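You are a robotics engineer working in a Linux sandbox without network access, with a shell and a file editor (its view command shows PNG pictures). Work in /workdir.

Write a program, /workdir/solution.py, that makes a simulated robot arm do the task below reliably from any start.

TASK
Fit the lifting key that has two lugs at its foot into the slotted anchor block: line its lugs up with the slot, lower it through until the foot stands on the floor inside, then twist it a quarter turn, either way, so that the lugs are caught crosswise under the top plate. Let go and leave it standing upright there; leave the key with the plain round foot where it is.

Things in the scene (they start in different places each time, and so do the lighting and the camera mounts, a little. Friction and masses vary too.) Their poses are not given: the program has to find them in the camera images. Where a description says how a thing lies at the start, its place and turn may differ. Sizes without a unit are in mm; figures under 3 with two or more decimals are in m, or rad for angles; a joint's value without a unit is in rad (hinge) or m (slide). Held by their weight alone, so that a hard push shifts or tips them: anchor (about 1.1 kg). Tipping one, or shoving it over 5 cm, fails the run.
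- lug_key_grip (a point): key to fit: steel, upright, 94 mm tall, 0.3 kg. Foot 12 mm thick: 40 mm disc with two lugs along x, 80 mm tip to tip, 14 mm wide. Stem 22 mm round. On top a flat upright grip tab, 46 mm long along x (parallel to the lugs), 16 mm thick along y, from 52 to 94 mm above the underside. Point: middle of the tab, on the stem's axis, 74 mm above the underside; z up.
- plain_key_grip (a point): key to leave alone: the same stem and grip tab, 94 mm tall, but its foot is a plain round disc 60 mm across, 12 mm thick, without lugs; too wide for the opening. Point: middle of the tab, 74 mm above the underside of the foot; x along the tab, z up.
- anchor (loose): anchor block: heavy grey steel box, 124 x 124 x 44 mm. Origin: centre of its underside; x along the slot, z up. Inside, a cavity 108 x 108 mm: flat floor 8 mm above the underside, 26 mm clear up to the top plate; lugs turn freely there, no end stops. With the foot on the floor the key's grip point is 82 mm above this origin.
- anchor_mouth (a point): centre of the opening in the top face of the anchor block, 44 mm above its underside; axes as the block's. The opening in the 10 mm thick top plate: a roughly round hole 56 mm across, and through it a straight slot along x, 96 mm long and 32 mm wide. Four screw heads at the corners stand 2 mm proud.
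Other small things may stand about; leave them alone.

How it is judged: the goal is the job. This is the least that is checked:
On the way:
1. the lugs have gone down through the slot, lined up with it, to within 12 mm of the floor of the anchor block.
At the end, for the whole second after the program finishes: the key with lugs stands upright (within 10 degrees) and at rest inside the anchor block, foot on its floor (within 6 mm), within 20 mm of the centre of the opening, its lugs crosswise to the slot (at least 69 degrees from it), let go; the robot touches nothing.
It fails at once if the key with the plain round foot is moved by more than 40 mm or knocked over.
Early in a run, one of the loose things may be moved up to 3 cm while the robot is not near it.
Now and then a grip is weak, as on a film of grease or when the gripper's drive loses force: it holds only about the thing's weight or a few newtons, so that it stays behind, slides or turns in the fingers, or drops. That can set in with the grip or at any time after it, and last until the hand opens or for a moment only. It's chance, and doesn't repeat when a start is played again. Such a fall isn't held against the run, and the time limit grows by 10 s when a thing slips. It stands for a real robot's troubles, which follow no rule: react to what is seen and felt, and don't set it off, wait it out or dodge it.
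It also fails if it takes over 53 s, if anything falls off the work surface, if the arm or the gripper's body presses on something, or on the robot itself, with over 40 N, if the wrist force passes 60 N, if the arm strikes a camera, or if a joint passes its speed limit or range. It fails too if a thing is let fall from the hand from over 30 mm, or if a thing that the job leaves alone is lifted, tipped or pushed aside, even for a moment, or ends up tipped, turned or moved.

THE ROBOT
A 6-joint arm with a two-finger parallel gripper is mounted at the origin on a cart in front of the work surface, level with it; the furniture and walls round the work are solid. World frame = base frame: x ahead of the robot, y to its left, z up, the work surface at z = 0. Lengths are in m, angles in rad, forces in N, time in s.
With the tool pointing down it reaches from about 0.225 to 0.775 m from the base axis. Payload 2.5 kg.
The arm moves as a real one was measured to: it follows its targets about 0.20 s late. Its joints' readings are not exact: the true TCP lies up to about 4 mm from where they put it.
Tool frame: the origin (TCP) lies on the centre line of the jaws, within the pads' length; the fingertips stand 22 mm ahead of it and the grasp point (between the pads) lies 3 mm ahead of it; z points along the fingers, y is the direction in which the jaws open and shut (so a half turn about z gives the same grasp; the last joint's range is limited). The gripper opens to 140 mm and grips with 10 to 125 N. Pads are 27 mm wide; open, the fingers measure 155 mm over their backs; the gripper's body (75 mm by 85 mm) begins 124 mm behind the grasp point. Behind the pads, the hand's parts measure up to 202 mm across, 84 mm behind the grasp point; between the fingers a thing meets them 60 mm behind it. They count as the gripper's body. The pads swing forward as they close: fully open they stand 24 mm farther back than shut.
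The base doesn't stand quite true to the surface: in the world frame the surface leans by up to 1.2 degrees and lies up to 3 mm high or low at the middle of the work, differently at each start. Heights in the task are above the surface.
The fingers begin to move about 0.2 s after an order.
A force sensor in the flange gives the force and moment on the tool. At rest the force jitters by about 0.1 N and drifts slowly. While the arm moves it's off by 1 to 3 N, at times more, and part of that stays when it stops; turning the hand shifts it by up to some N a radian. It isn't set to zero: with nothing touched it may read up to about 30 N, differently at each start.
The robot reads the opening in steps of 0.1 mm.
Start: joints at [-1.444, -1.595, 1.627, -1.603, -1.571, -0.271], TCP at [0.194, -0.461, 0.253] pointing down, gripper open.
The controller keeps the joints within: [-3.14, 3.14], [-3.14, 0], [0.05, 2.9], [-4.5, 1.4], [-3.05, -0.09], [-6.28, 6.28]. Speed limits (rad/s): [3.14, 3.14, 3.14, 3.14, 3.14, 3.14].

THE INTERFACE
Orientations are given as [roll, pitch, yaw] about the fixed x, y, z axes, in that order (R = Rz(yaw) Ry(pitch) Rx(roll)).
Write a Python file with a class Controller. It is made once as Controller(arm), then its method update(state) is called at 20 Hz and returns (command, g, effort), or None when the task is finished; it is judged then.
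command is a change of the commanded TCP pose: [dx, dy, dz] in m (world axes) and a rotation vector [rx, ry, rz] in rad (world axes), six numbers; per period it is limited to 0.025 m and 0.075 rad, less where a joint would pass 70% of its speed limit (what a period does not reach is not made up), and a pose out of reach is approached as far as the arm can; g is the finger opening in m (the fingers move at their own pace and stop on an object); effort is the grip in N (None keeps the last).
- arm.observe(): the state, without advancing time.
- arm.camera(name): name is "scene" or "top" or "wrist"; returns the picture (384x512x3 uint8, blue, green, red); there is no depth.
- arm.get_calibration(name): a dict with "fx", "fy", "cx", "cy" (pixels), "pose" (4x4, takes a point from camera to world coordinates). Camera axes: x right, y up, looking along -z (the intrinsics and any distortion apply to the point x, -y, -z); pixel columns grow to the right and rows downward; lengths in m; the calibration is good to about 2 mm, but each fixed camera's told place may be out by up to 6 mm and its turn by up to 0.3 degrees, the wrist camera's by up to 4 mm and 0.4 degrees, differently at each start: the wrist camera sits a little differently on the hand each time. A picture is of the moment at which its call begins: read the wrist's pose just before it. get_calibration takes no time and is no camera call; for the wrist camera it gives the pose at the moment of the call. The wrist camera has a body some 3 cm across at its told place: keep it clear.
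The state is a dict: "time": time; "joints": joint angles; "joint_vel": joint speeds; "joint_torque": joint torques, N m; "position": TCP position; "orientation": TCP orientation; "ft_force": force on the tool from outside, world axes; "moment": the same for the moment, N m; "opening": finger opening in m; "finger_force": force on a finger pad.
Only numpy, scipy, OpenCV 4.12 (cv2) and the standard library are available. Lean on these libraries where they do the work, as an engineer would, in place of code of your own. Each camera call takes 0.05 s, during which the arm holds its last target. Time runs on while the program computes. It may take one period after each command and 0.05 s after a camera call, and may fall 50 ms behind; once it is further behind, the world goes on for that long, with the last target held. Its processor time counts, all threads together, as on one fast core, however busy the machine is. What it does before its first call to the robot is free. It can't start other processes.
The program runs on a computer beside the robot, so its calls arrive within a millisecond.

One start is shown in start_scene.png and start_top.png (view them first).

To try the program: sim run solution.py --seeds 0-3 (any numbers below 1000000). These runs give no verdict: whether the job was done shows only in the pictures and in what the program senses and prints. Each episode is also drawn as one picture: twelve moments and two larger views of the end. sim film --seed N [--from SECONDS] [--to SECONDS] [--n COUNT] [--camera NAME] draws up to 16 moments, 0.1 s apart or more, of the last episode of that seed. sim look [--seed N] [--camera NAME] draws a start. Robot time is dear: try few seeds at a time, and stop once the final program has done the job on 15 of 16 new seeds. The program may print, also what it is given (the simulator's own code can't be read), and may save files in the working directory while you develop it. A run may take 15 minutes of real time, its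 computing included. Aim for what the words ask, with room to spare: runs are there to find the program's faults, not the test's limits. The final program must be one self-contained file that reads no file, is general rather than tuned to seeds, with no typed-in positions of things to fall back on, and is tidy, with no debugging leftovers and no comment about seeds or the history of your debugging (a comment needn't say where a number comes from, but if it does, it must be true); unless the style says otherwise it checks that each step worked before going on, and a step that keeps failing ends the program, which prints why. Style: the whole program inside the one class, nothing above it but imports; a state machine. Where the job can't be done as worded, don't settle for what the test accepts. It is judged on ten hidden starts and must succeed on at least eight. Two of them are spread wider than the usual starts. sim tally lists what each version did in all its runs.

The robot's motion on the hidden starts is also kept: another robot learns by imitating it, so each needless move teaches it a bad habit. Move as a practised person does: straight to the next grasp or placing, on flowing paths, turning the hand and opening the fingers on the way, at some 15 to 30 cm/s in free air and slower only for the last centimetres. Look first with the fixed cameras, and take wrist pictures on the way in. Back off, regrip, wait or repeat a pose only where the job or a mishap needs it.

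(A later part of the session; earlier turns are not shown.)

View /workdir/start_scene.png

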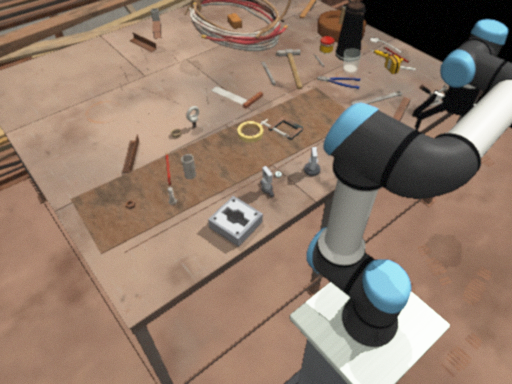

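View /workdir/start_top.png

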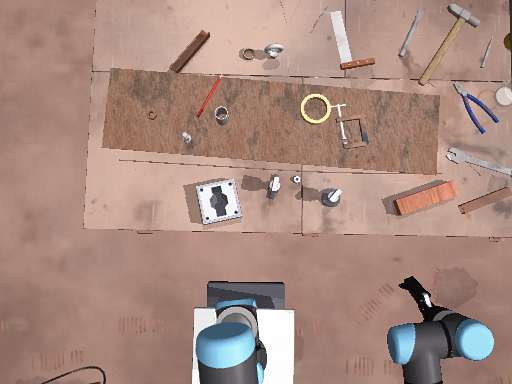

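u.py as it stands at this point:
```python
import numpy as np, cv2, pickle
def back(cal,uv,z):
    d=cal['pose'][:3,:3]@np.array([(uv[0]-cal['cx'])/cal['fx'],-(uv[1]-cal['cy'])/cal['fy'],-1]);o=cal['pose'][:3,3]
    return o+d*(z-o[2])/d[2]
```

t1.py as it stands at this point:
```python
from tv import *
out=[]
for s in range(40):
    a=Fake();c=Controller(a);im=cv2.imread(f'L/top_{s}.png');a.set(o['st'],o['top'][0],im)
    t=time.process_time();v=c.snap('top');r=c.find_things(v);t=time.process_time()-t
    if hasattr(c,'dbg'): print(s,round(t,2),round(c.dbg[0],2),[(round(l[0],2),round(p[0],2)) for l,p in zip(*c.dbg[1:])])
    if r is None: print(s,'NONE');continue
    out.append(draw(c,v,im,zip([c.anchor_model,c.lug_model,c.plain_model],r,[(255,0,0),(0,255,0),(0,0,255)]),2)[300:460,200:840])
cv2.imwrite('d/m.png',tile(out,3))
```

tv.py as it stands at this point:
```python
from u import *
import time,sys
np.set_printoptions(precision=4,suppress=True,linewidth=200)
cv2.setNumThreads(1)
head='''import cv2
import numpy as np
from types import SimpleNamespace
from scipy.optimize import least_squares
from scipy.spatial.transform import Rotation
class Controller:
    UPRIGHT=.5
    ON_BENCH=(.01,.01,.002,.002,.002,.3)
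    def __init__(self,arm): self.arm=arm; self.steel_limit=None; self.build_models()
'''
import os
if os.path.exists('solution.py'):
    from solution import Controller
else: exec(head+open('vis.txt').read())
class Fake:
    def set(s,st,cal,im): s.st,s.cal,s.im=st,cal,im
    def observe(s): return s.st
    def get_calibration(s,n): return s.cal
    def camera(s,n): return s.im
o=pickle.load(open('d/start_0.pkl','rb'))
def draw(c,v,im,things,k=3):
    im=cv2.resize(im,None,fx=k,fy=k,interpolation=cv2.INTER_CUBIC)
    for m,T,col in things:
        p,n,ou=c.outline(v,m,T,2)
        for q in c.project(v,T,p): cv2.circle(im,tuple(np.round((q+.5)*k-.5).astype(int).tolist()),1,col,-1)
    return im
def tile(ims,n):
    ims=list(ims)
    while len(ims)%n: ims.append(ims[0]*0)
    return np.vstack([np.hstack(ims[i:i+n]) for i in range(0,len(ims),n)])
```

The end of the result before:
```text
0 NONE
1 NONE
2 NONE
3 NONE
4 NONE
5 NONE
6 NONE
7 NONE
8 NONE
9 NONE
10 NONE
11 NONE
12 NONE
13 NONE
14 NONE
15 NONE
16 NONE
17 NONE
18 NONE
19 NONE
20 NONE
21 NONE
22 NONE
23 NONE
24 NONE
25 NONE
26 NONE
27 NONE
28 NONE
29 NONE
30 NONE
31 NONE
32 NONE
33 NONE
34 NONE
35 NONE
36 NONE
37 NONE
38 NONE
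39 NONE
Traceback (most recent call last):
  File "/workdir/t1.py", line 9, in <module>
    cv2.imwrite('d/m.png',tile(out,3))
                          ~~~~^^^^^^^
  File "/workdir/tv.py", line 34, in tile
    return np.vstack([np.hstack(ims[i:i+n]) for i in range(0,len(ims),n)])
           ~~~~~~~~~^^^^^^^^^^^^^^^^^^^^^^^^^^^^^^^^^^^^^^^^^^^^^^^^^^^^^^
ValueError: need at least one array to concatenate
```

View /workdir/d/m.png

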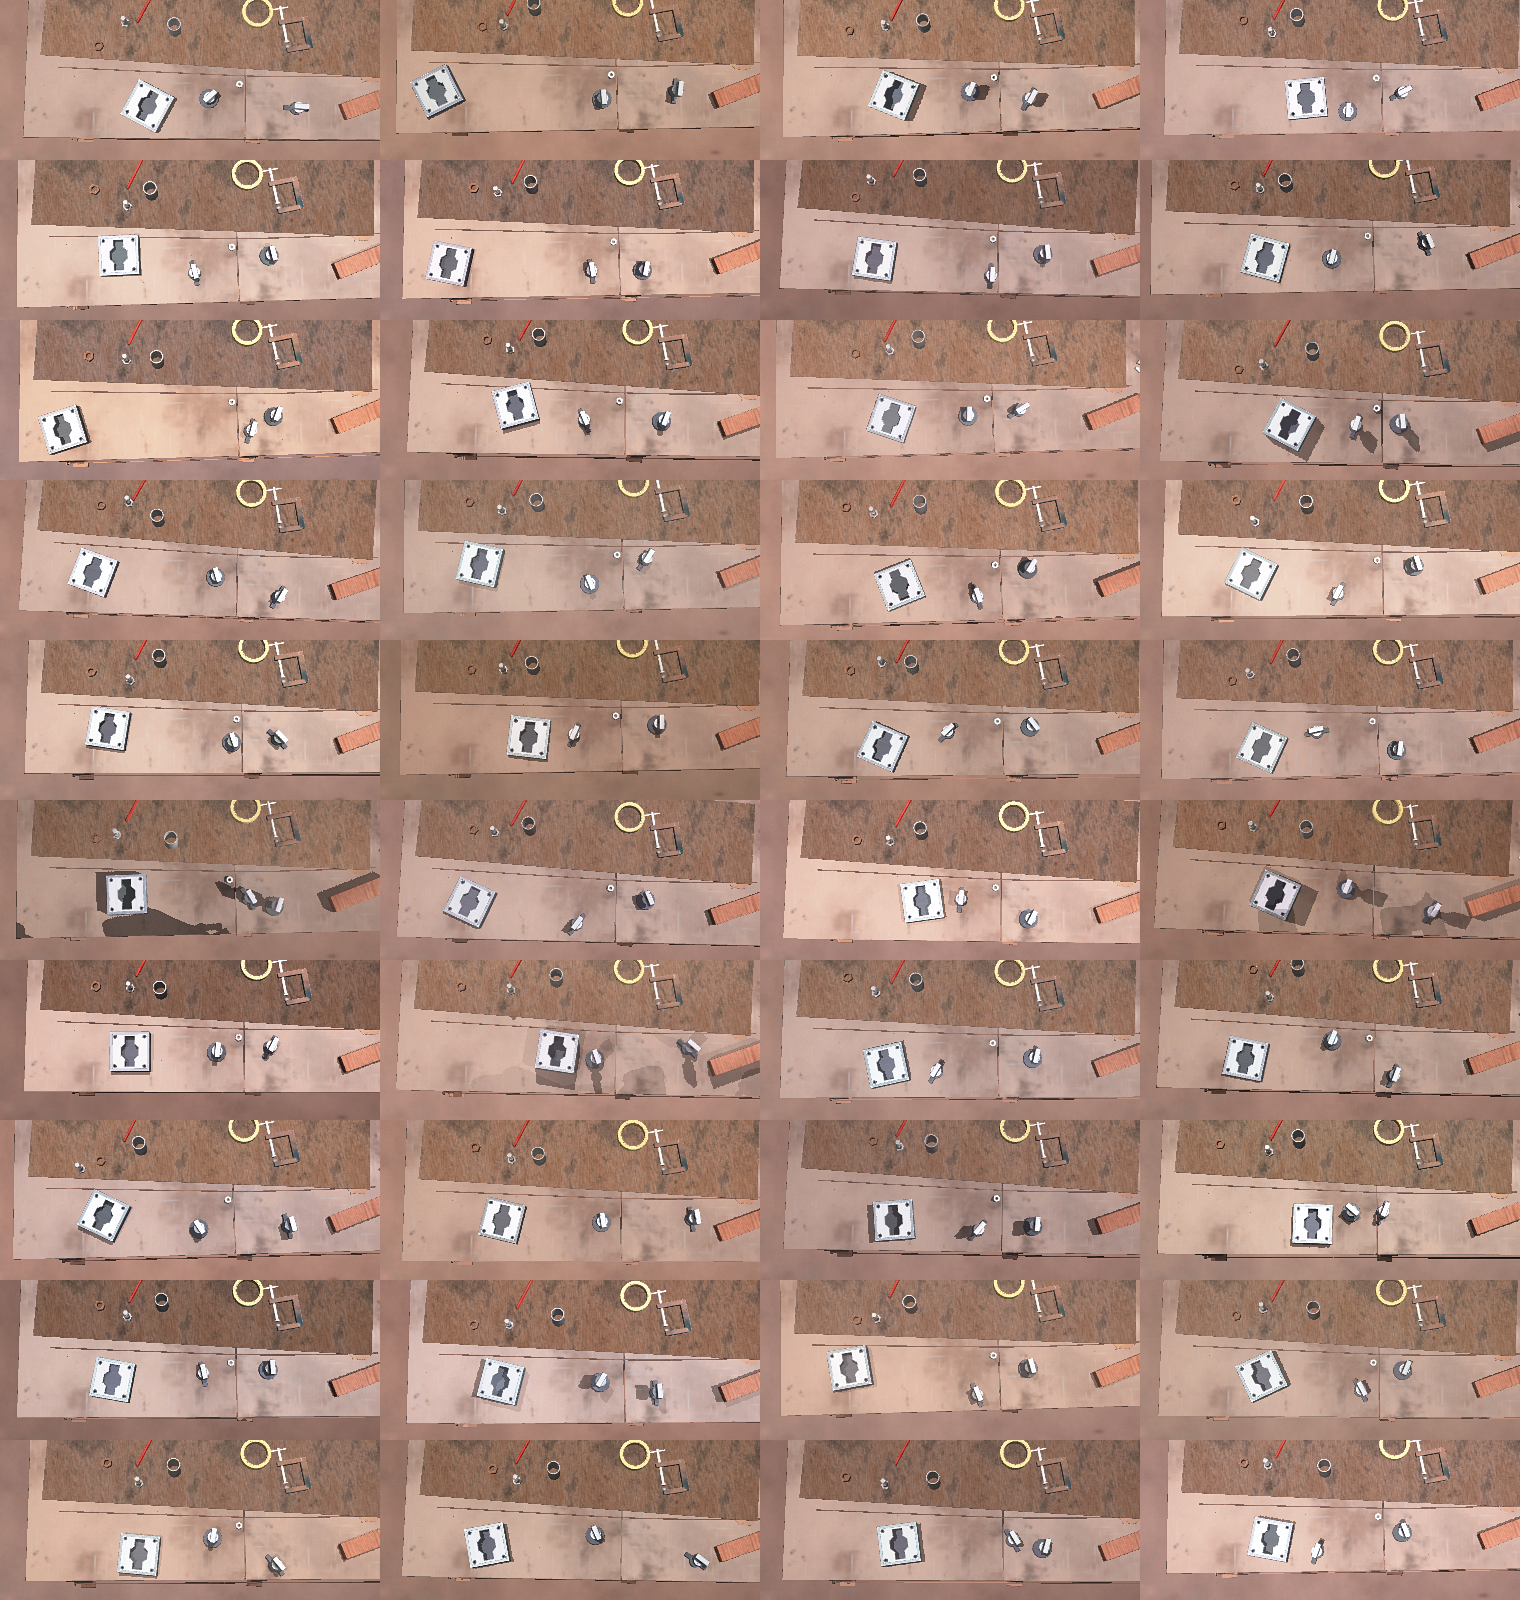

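```bash
cd /workdir; python3 -c "
from u import *
r=[]
for i in range(40):
    im=cv2.imread(f'L/top_{i}.png');f=cv2.GaussianBlur(im.astype('f4'),(3,3),.6)+1
    ch=np.log(f[...,2]/f[...,0]);w=ch[160:220,110:400]
    b=np.median(w);s=np.median(w[w<b-.15])
    q=np.percentile(ch,[1,8,25,30]); m=np.median(ch[np.abs(ch)<.14])
    r.append([s,b,*q,m,q[2]-(s+b)/2,(m+q[2])/2-(s+b)/2])
r=np.array(r);print(r.min(0).round(3),r.max(0).round(3),sep='\n')
"
```

```text
[-0.062  0.179 -0.667 -0.041  0.177  0.187 -0.049  0.118 -0.013]
[ 0.024  0.356 -0.458  0.05   0.356  0.366  0.028  0.166  0.021]
```

```bash
cd /workdir; python3 - <<'E'
s=open('vis.txt').read()
s=s.replace("""            self.steel_limit = float(np.mean(np.percentile(redness[::2, ::2], [1, 20])))
""","""            grey, bench = np.median(redness[np.abs(redness) < 0.14]), np.percentile(redness, 25)
            self.steel_limit = float(grey + bench) / 2
""")
open('vis.txt','w').write(s)
E
python3 t1.py
```

```text
0 0.99 1.03 [(0.67, 0.94), (0.41, 0.33), (0.87, 0.6), (0.86, 0.6), (0.87, 0.6)]
1 0.92 1.02 [(0.62, 0.93), (0.84, 0.63), (0.43, 0.33), (0.33, 0.36), (0.24, 0.27)]
2 0.91 1.03 [(0.62, 0.87), (0.83, 0.57), (0.4, 0.33), (0.39, 0.32), (0.35, 0.37)]
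3 0.92 0.99 [(0.59, 0.92), (0.41, 0.32), (0.34, 0.35), (0.78, 0.52), (0.78, 0.52)]
4 0.91 1.03 [(0.68, 0.88), (0.42, 0.32), (0.38, 0.41), (0.31, 0.31), (0.42, 0.31)]
4 NONE
5 0.87 1.03 [(0.69, 0.9), (0.43, 0.33), (0.36, 0.42), (0.41, 0.39), (0.25, 0.26)]
5 NONE
6 0.87 1.02 [(0.67, 0.87), (0.4, 0.33), (0.37, 0.42), (0.24, 0.27), (0.4, 0.32)]
6 NONE
7 0.9 1.0 [(0.58, 0.91), (0.82, 0.6), (0.43, 0.33), (0.25, 0.27), (0.35, 0.41)]
8 0.88 1.03 [(0.65, 0.83), (0.42, 0.32), (0.8, 0.54), (0.36, 0.4), (0.37, 0.29)]
9 0.87 0.98 [(0.65, 0.86), (0.42, 0.33), (0.34, 0.33), (0.24, 0.28), (0.38, 0.39)]
9 NONE
10 0.93 1.01 [(0.62, 0.9), (0.43, 0.33), (0.78, 0.51), (0.36, 0.43), (0.38, 0.33)]
11 0.73 1.03 [(0.63, 0.93), (0.4, 0.33), (0.31, 0.34), (0.39, 0.34), (0.37, 0.39)]
11 NONE
12 0.74 1.04 [(0.65, 0.86), (0.82, 0.54), (0.43, 0.32), (0.37, 0.43), (0.31, 0.31)]
13 0.71 1.04 [(0.63, 0.88), (0.42, 0.32), (0.79, 0.52), (0.36, 0.4), (0.34, 0.35)]
14 0.69 1.03 [(0.68, 0.87), (0.41, 0.33), (0.33, 0.32), (0.85, 0.51), (0.85, 0.52)]
15 0.69 0.97 [(0.65, 0.79), (0.41, 0.32), (0.34, 0.39), (0.41, 0.32), (0.35, 0.27)]
15 NONE
16 0.66 1.04 [(0.67, 0.86), (0.8, 0.6), (0.42, 0.32), (0.38, 0.43), (0.34, 0.31)]
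17 0.67 1.02 [(0.65, 0.88), (0.41, 0.32), (0.34, 0.39), (0.27, 0.27), (0.41, 0.32)]
17 NONE
18 0.65 1.01 [(0.71, 0.87), (0.85, 0.54), (0.41, 0.32), (0.32, 0.3), (0.25, 0.26)]
19 0.73 1.0 [(0.7, 0.93), (0.42, 0.34), (0.35, 0.4), (0.78, 0.53), (0.78, 0.53)]
20 0.71 1.07 [(0.64, 0.77), (0.82, 0.6), (0.42, 0.33), (0.37, 0.33), (0.29, 0.27)]
21 0.72 0.98 [(0.68, 0.87), (0.43, 0.33), (0.35, 0.42), (0.77, 0.47), (0.31, 0.3)]
22 0.68 1.03 [(0.65, 0.89), (0.42, 0.32), (0.34, 0.39), (0.31, 0.3), (0.44, 0.3)]
22 NONE
23 0.68 1.02 [(0.65, 0.89), (0.84, 0.6), (0.42, 0.34), (0.25, 0.26), (0.36, 0.41)]
24 0.71 1.04 [(0.59, 0.9), (0.81, 0.5), (0.41, 0.33), (0.24, 0.27), (0.39, 0.37)]
25 0.72 1.04 [(0.65, 0.87), (0.81, 0.62), (0.42, 0.34), (0.36, 0.4), (0.41, 0.31)]
26 0.74 1.02 [(0.65, 0.89), (0.41, 0.33), (0.83, 0.5), (0.83, 0.51), (0.36, 0.42)]
27 0.73 1.05 [(0.67, 0.87), (0.79, 0.54), (0.8, 0.54), (0.41, 0.33), (0.36, 0.41)]
28 0.76 0.97 [(0.62, 0.89), (0.8, 0.58), (0.43, 0.33), (0.35, 0.39), (0.31, 0.29)]
29 0.7 1.01 [(0.63, 0.91), (0.82, 0.65), (0.42, 0.32), (0.34, 0.33), (0.31, 0.31)]
30 0.77 1.01 [(0.64, 0.92), (0.44, 0.33), (0.25, 0.27), (0.27, 0.27), (0.31, 0.27)]
30 NONE
31 0.71 1.04 [(0.67, 0.92), (0.44, 0.33), (0.78, 0.51), (0.78, 0.51), (0.34, 0.39)]
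32 0.64 1.03 [(0.65, 0.89), (0.44, 0.33), (0.35, 0.42), (0.25, 0.28), (0.41, 0.4)]
32 NONE
33 0.64 1.01 [(0.6, 0.9), (0.8, 0.55), (0.43, 0.32), (0.34, 0.34), (0.36, 0.42)]
34 0.64 1.03 [(0.42, 0.32), (0.62, 0.76), (0.35, 0.39), (0.42, 0.32), (0.23, 0.26)]
34 NONE
35 0.64 0.99 [(0.64, 0.85), (0.41, 0.33), (0.82, 0.52), (0.35, 0.41), (0.35, 0.37)]
36 0.64 1.0 [(0.6, 0.86), (0.82, 0.58), (0.43, 0.33), (0.36, 0.37), (0.36, 0.4)]
37 0.63 1.05 [(0.66, 0.88), (0.85, 0.61), (0.4, 0.32), (0.3, 0.33), (0.3, 0.23)]
38 0.69 1.02 [(0.69, 0.89), (0.82, 0.57), (0.4, 0.33), (0.35, 0.32), (0.35, 0.37)]
39 0.74 1.04 [(0.71, 0.87), (0.4, 0.33), (0.34, 0.34), (0.36, 0.42), (0.24, 0.26)]
39 NONE
```

```bash
cd /workdir; python3 - <<'E'
s=open('vis.txt').read()
a=s.index("        def spots("); b=s.index("        def best(")
s=s[:a]+'''        def spots(view, least, most):
            """Places within reach where a steel patch is between `least` and `most` thick."""
            patches = cv2.morphologyEx((view.steel > 0).astype(np.uint8), cv2.MORPH_CLOSE, np.ones((3, 3)))
            thickness = 2 * cv2.distanceTransform(patches, cv2.DIST_L2, 5) / per_metre
            peaks = (thickness == cv2.dilate(thickness, np.ones((9, 9)))) & (thickness > least) & (thickness < most)
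            centres = cv2.connectedComponentsWithStats(cv2.dilate(peaks.astype(np.uint8), np.ones((5, 5))))[3][1:]
            places = [self.on_level(view, centre, 0.03) * [1, 1, 0] for centre in centres]
            return [p for p in places if p[0] > 0 and 0.3 < np.linalg.norm(p) < 0.8]

'''+s[b:]
s=s.replace("spots(view, 0.11, 0.04, 2)","spots(view, 0.09, 0.16)").replace("spots(view, 0.045, 0.04, 5)","spots(view, 0.03, 0.085)")
s=s.replace("p, 18)","p, 12)").replace("self.plain_model, p, 4)","self.plain_model, p, 3)")
open('vis.txt','w').write(s)
E
python3 t1.py; python3 -m cProfile -s tottime t1.py | grep -A22 tottime
```

View /workdir/d/m.png

```text
0 0.58 1.05 [(0.65, 0.92), (0.9, 0.54)]
1 0.65 1.02 [(0.87, 0.65), (0.61, 0.92)]
2 0.68 0.96 [(0.64, 0.88), (0.89, 0.53)]
3 0.64 0.97 [(0.78, 0.53), (0.6, 0.91)]
4 0.61 1.04 [(0.69, 0.9), (0.87, 0.49)]
5 0.59 1.01 [(0.79, 0.51), (0.68, 0.9)]
6 0.67 0.95 [(0.69, 0.87), (0.77, 0.51)]
7 0.6 1.06 [(0.84, 0.63), (0.58, 0.92)]
8 0.57 1.02 [(0.67, 0.84), (0.84, 0.53)]
9 0.67 1.05 [(0.83, 0.51), (0.69, 0.89)]
10 0.53 1.0 [(0.82, 0.54), (0.62, 0.92)]
11 0.44 1.05 [(0.65, 0.97), (0.88, 0.51)]
12 0.61 0.99 [(0.67, 0.88), (0.81, 0.52)]
13 0.48 1.04 [(0.86, 0.51), (0.63, 0.88)]
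14 0.52 0.93 [(0.68, 0.86), (0.84, 0.53)]
15 0.79 0.97 [(0.66, 0.81), (0.81, 0.45)]
16 0.76 0.96 [(0.83, 0.58), (0.69, 0.88)]
17 0.64 0.93 [(0.67, 0.92), (0.8, 0.46)]
18 0.75 0.95 [(0.72, 0.85), (0.85, 0.53)]
19 0.6 0.96 [(0.81, 0.51), (0.68, 0.96)]
20 0.61 1.03 [(0.87, 0.55), (0.66, 0.77)]
21 0.6 0.97 [(0.7, 0.89), (0.79, 0.46)]
22 0.61 0.94 [(0.82, 0.51), (0.66, 0.87)]
23 0.72 0.96 [(0.64, 0.85), (0.87, 0.58)]
24 0.71 1.05 [(0.85, 0.51), (0.6, 0.92), (0.21, 0.2)]
25 1.04 0.97 [(0.81, 0.62), (0.65, 0.91)]
26 0.79 1.03 [(0.7, 0.92), (0.84, 0.5)]
27 0.6 1.01 [(0.66, 0.88), (0.83, 0.56)]
28 0.53 0.97 [(0.83, 0.59), (0.61, 0.87)]
29 0.47 1.04 [(0.86, 0.66), (0.65, 0.94)]
30 0.5 1.02 [(0.66, 0.94), (0.76, 0.45)]
31 0.69 1.05 [(0.67, 0.92), (0.82, 0.51), (0.28, 0.26)]
32 0.56 0.97 [(0.69, 0.92), (0.85, 0.52)]
33 0.5 1.03 [(0.61, 0.9), (0.81, 0.57)]
34 0.75 0.97 [(0.64, 0.78), (0.75, 0.47)]
35 0.83 0.99 [(0.64, 0.86), (0.84, 0.51)]
36 0.52 0.98 [(0.6, 0.9), (0.85, 0.55)]
37 0.48 1.0 [(0.64, 0.87), (0.87, 0.6)]
38 0.52 0.95 [(0.83, 0.55), (0.72, 0.93), (0.43, 0.36)]
39 0.54 0.99 [(0.7, 0.9), (0.77, 0.48)]
   ncalls  tottime  percall  cumtime  percall filename:lineno(function)
     2985   18.612    0.006   18.612    0.006 {matchTemplate}
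    56912    0.573    0.000    0.573    0.000 {method 'astype' of 'numpy.ndarray' objects}
     3345    0.558    0.000    2.339    0.001 <string>:105(outline)
      311    0.507    0.002   23.359    0.075 <string>:171(search)
    50233    0.498    0.000    0.514    0.000 <string>:19(apply)
       40    0.440    0.011    0.440    0.011 {GaussianBlur}
    46937    0.426    0.000    0.853    0.000 <string>:77(project)
       40    0.347    0.009    0.347    0.009 {imread}
    11034    0.330    0.000    0.438    0.000 _index_tricks_impl.py:344(__getitem__)
        1    0.263    0.263    0.263    0.263 {imwrite}
     3918    0.248    0.000    0.248    0.000 {warpAffine}
    25428    0.246    0.000    0.246    0.000 {convexHull}
    12181    0.241    0.000    0.341    0.000 numeric.py:1219(roll)
       40    0.189    0.005    1.027    0.026 <string>:59(snap)
     3185    0.189    0.000    0.189    0.000 {dilate}
     5393    0.182    0.000    0.182    0.000 {Rodrigues}
    24902    0.144    0.000    0.144    0.000 {method 'reduce' of 'numpy.ufunc' objects}
     6370    0.138    0.000    0.772    0.000 <string>:87(silhouette)
       40    0.105    0.003    0.105    0.003 {resize}
     3576    0.104    0.000    0.229    0.000 _linalg.py:382(solve)
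    21980    0.098    0.000    0.098    0.000 {built-in method numpy.zeros}
     3025    0.092    0.000    0.131    0.000 <string>:12(pose)
```

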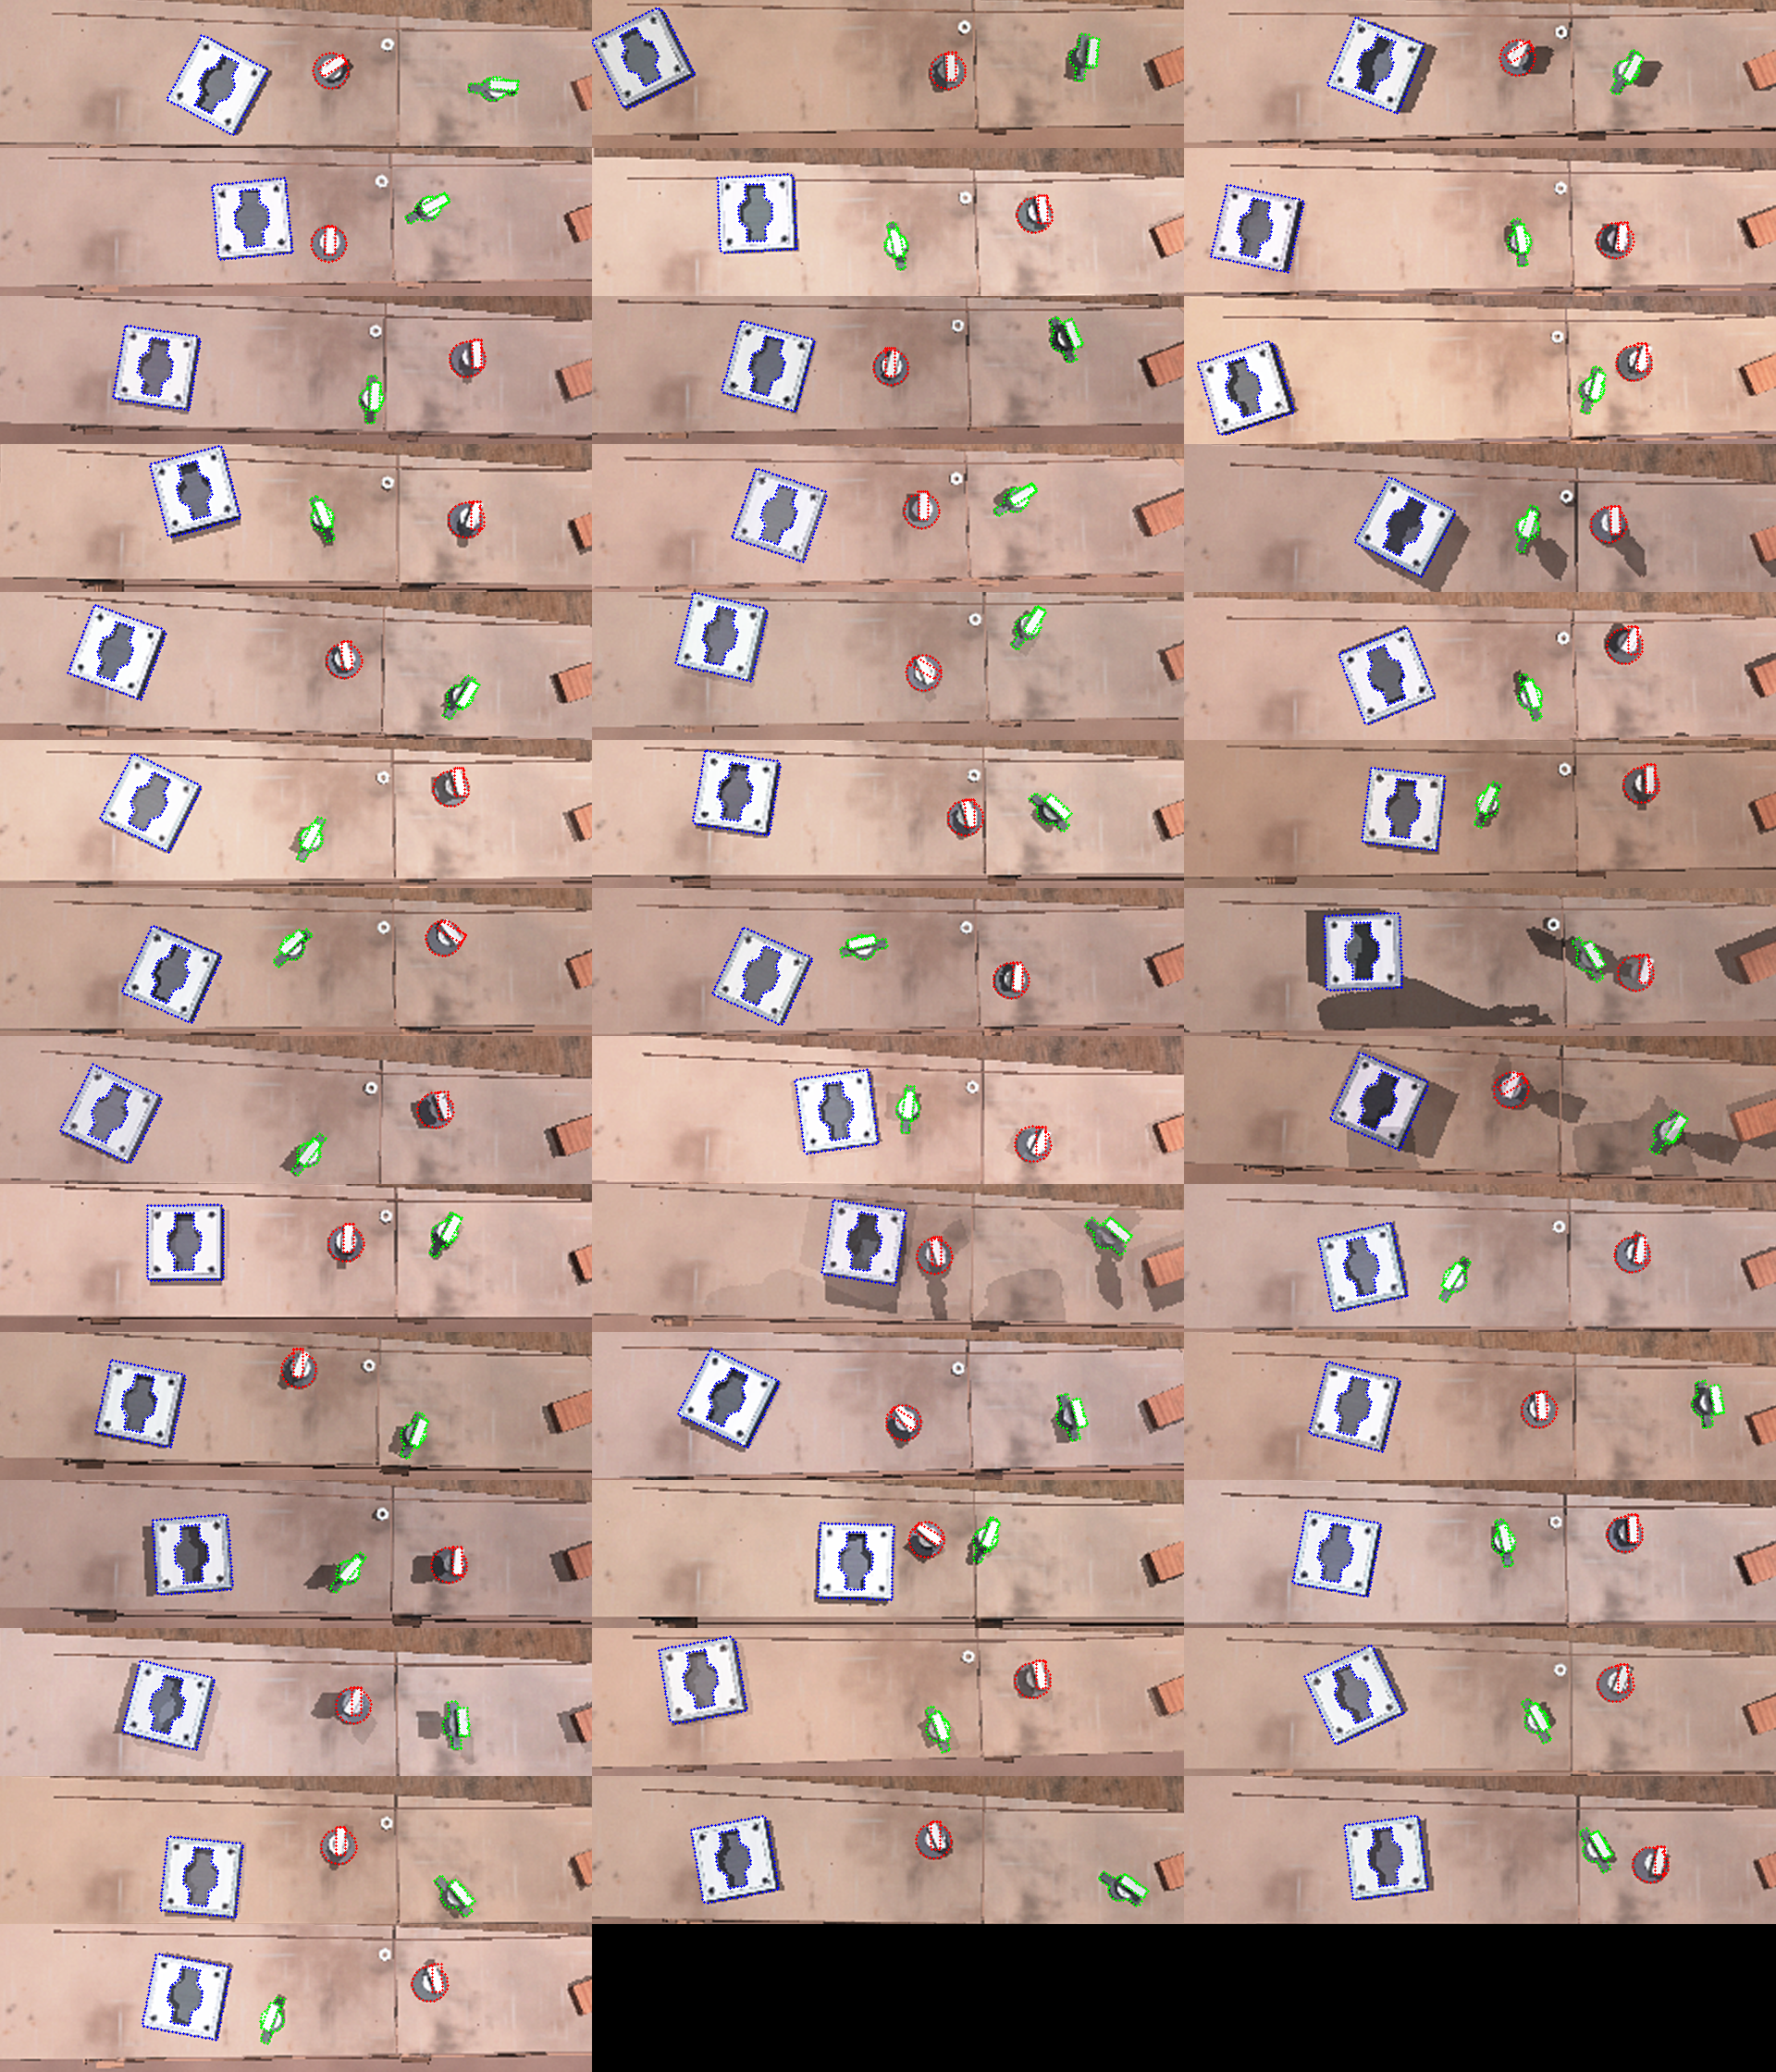

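```bash
cd /workdir; python3 - <<'E'
s=open('vis.txt').read()
s=s.replace("""scene = cv2.merge([steel, (gx * gx - gy * gy) * gain, 2 * gx * gy * gain])""","""scene = [steel, (gx * gx - gy * gy) * gain, 2 * gx * gy * gain]""")
s=s.replace("""            _, score, _, at = cv2.minMaxLoc(cv2.matchTemplate(scene, template, cv2.TM_CCORR))
""","""            match = sum(cv2.matchTemplate(a, b, cv2.TM_CCORR) for a, b in zip(scene, cv2.split(template)))
            _, score, _, at = cv2.minMaxLoc(match)
""")
s=s.replace("""self.ON_BENCH, 3)[0]
        view = self.without""","""self.ON_BENCH, 3)[0]
        ends = self.project(view, anchor, [[0.038, 0, 0.044], [-0.038, 0, 0.044], [0, 0.04, 0.044], [0, -0.04, 0.044]])
        if self.sample(view.shade, ends[None])[0] @ [1, 1, -1, -1] > 0:  # the slot is darker than the plate
            anchor = anchor @ self.pose([0, 0, 0], np.pi / 2)
        view = self.without""")
open('vis.txt','w').write(s)
E
python3 t1.py | tail -3
cat > t2.py <<'E'
from tv import *
a=Fake();c=Controller(a);a.set(o['st'],*o['top']);A,K,P=c.find_things(c.snap('top'))
log,p=pickle.load(open('d/p2.pkl','rb'))
def pr(T): return np.r_[T[:3,3]*1000,np.degrees(Rotation.from_matrix(T[:3,:3]).as_euler('xyz'))].round(1)
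from scipy.spatial.transform import Rotation
print(pr(A),pr(K));out=[]
S=(.01,.01,.01,.01,.01,.2)
for i,x in enumerate(p):
    a.set(*x);t0=time.process_time();v=c.snap('wrist');t1=time.process_time();th=[]
    if i<7:
        sc,T=c.search(v,c.lug_model,[K],.045)[0];t2=time.process_time()
        T,q,f=c.fit(v,c.lug_model,T,S);print(i,'key',round(sc,2),pr(T),round(q,2),round(f,2),np.diff([t0,t1,t2,time.process_time()]));th.append((c.lug_model,T,(0,255,0)))
        H=np.linalg.inv(v.tool)@T
    elif i<19:
        T,q,f=c.fit(v,c.lug_model,v.tool@H,(.005,.003,.01,.01,.1,.02));print(i,'hold',pr(np.linalg.inv(H)@np.linalg.inv(v.tool)@T),round(q,2),round(f,2));th.append((c.lug_model,T,(0,255,0)))
    else:
        g=[c.pose(A[:3,3]+[0,0,z],y) for z in (.008,.044) for y in np.arange(12)*np.pi/12]
        r=c.search(v,c.lug_model,g,.03);print([(round(s,2),pr(T)[[0,1,2,5]]) for s,T in r[:4]])
        T,q,f=c.fit(v,c.lug_model,r[0][1],S);print(i,'key',pr(T),round(q,2),round(f,2));th.append((c.lug_model,T,(0,255,0)))
    if i>11:
        w=c.without(v,(c.lug_model,T));t1=time.process_time()
        sc,T=c.search(w,c.anchor_model,[A],.045)[0];t2=time.process_time()
        T,q,f=c.fit(w,c.anchor_model,T,S);print(i,'   anchor',round(sc,2),pr(T),round(q,2),round(f,2),np.diff([t1,t2,time.process_time()]));th.append((c.anchor_model,T,(255,0,0)))
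        if i==15: A=T
    if i in(1,2,3,5,6,8,12,13,15,17,19,20): out.append(draw(c,v,x[2],th)[330:930,(0 if i in(1,) else 150 if i==12 else 300 if i in(2,13) else 540):][:,:600])
cv2.imwrite('d/m.png',tile(out,3))
E
python3 t2.py
```

View /workdir/d/m.png

```text
37 0.41 1.0 [(0.64, 0.87), (0.87, 0.6)]
38 0.5 0.95 [(0.83, 0.55), (0.72, 0.93), (0.43, 0.36)]
39 0.46 0.99 [(0.7, 0.9), (0.77, 0.48)]
[499.4 128.8   0.2   0.    0.  152.1] [ 495.1 -342.6    0.     0.    -0.    87.2]
0 key 0.66 [ 494.  -338.7   -7.8   -0.     0.    85.4] 1.0 0.29 [0.0056 0.011  0.0112]
1 key 0.88 [ 493.7 -339.2   -8.3    0.1   -0.    85.6] 0.81 0.98 [0.0046 0.0139 0.0123]
2 key 0.88 [ 491.9 -341.1   -4.7    0.1   -0.2   86.4] 0.83 0.99 [0.0045 0.0099 0.0083]
3 key 0.86 [ 491.8 -342.    -1.    -0.5   -0.2   86.3] 0.79 0.99 [0.0042 0.0101 0.0118]
4 key 0.88 [ 491.7 -342.4    0.3   -0.3   -0.3   86.6] 0.76 0.98 [0.0028 0.0105 0.0087]
5 key 0.86 [ 491.4 -341.9   -1.    -0.2   -0.4   86.9] 0.73 0.99 [0.0028 0.0116 0.0096]
6 key 0.86 [ 491.2 -341.6   -1.6   -0.2   -0.5   86.8] 0.7 0.96 [0.0045 0.0098 0.009 ]
7 hold [ 0.3  0.8 -2.2  0.4  0.3  1. ] 0.96 0.61
8 hold [ 0.7  0.6 -3.   0.3  0.3  1.1] 0.95 0.6
9 hold [ 0.6  0.6 -3.2  0.3  0.4  1. ] 1.02 0.58
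10 hold [ 0.6  0.6 -2.2  0.3  0.2  1.1] 0.98 0.61
11 hold [ 0.8  0.6 -2.9  0.3  0.3  1. ] 0.94 0.59
12 hold [ 0.4  0.5 -2.9  0.2  0.4  0.6] 0.93 0.36
12    anchor 0.75 [494.  126.4   5.1  -0.1  -0.  152.2] 1.01 0.62 [0.0136 0.0091]
13 hold [ 0.9  0.8 -3.3  0.2  0.   0.7] 1.0 0.54
13    anchor 0.95 [493.9 125.9   5.   -0.2  -0.  152.2] 1.0 0.83 [0.0123 0.0095]
14 hold [ 0.9  0.8 -3.6  0.3  0.2  0.7] 1.0 0.54
14    anchor 0.97 [494.  125.8   5.1  -0.1   0.  152.1] 1.0 0.84 [0.0137 0.0098]
15 hold [ 1.   0.8 -2.   0.3 -0.3  0.1] 0.78 0.05
15    anchor 0.73 [494.4 126.    4.8  -0.1   0.2 152.1] 1.0 0.74 [0.0121 0.011 ]
16 hold [-0.6  0.1 -2.8  0.2  3.9 -0.2] 0.53 0.0
16    anchor 0.72 [494.3 125.9   4.5  -0.1   0.3 152.1] 1.0 0.73 [0.011  0.0099]
17 hold [-0.4  0.  -1.7  0.2  0.4 -0.2] 0.5 0.0
17    anchor 0.73 [494.2 126.    4.4  -0.1   0.2 152.1] 0.98 0.73 [0.0127 0.0098]
18 hold [ 0.4  0.2 -4.2  0.1  0.4 -0.1] 0.57 0.0
18    anchor 0.76 [495.4 122.6   4.4  -0.4   0.2 152.1] 0.93 0.72 [0.0121 0.0098]
[(0.37, array([531.9, 148.8,  48.8, 135. ])), (0.35, array([487.2, 171.5,  48.8,   0. ])), (0.35, array([485.7, 172.3,  48.8,  15. ])), (0.35, array([533.4, 148. ,  48.8, 120. ]))]
19 key [531.2 153.7  51.5   0.2  -0.  139.4] 0.2 0.09
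19    anchor 0.71 [495.4 122.7   4.6  -0.3  -0.  152.2] 0.86 0.68 [0.0125 0.0101]
[(0.31, array([461.5, 123.9,  48.8, 120. ])), (0.31, array([459.8, 120.6,  48.8, 135. ])), (0.27, array([508.5,  95.8,  48.8,   0. ])), (0.27, array([505.3,  97.4,  48.8, 165. ]))]
20 key [463.6 124.4  47.9   0.   -0.  120.5] 0.17 0.09
20    anchor 0.78 [495.  122.4   4.8  -0.2   0.1 152.1] 0.98 0.68 [0.0158 0.0128]
```

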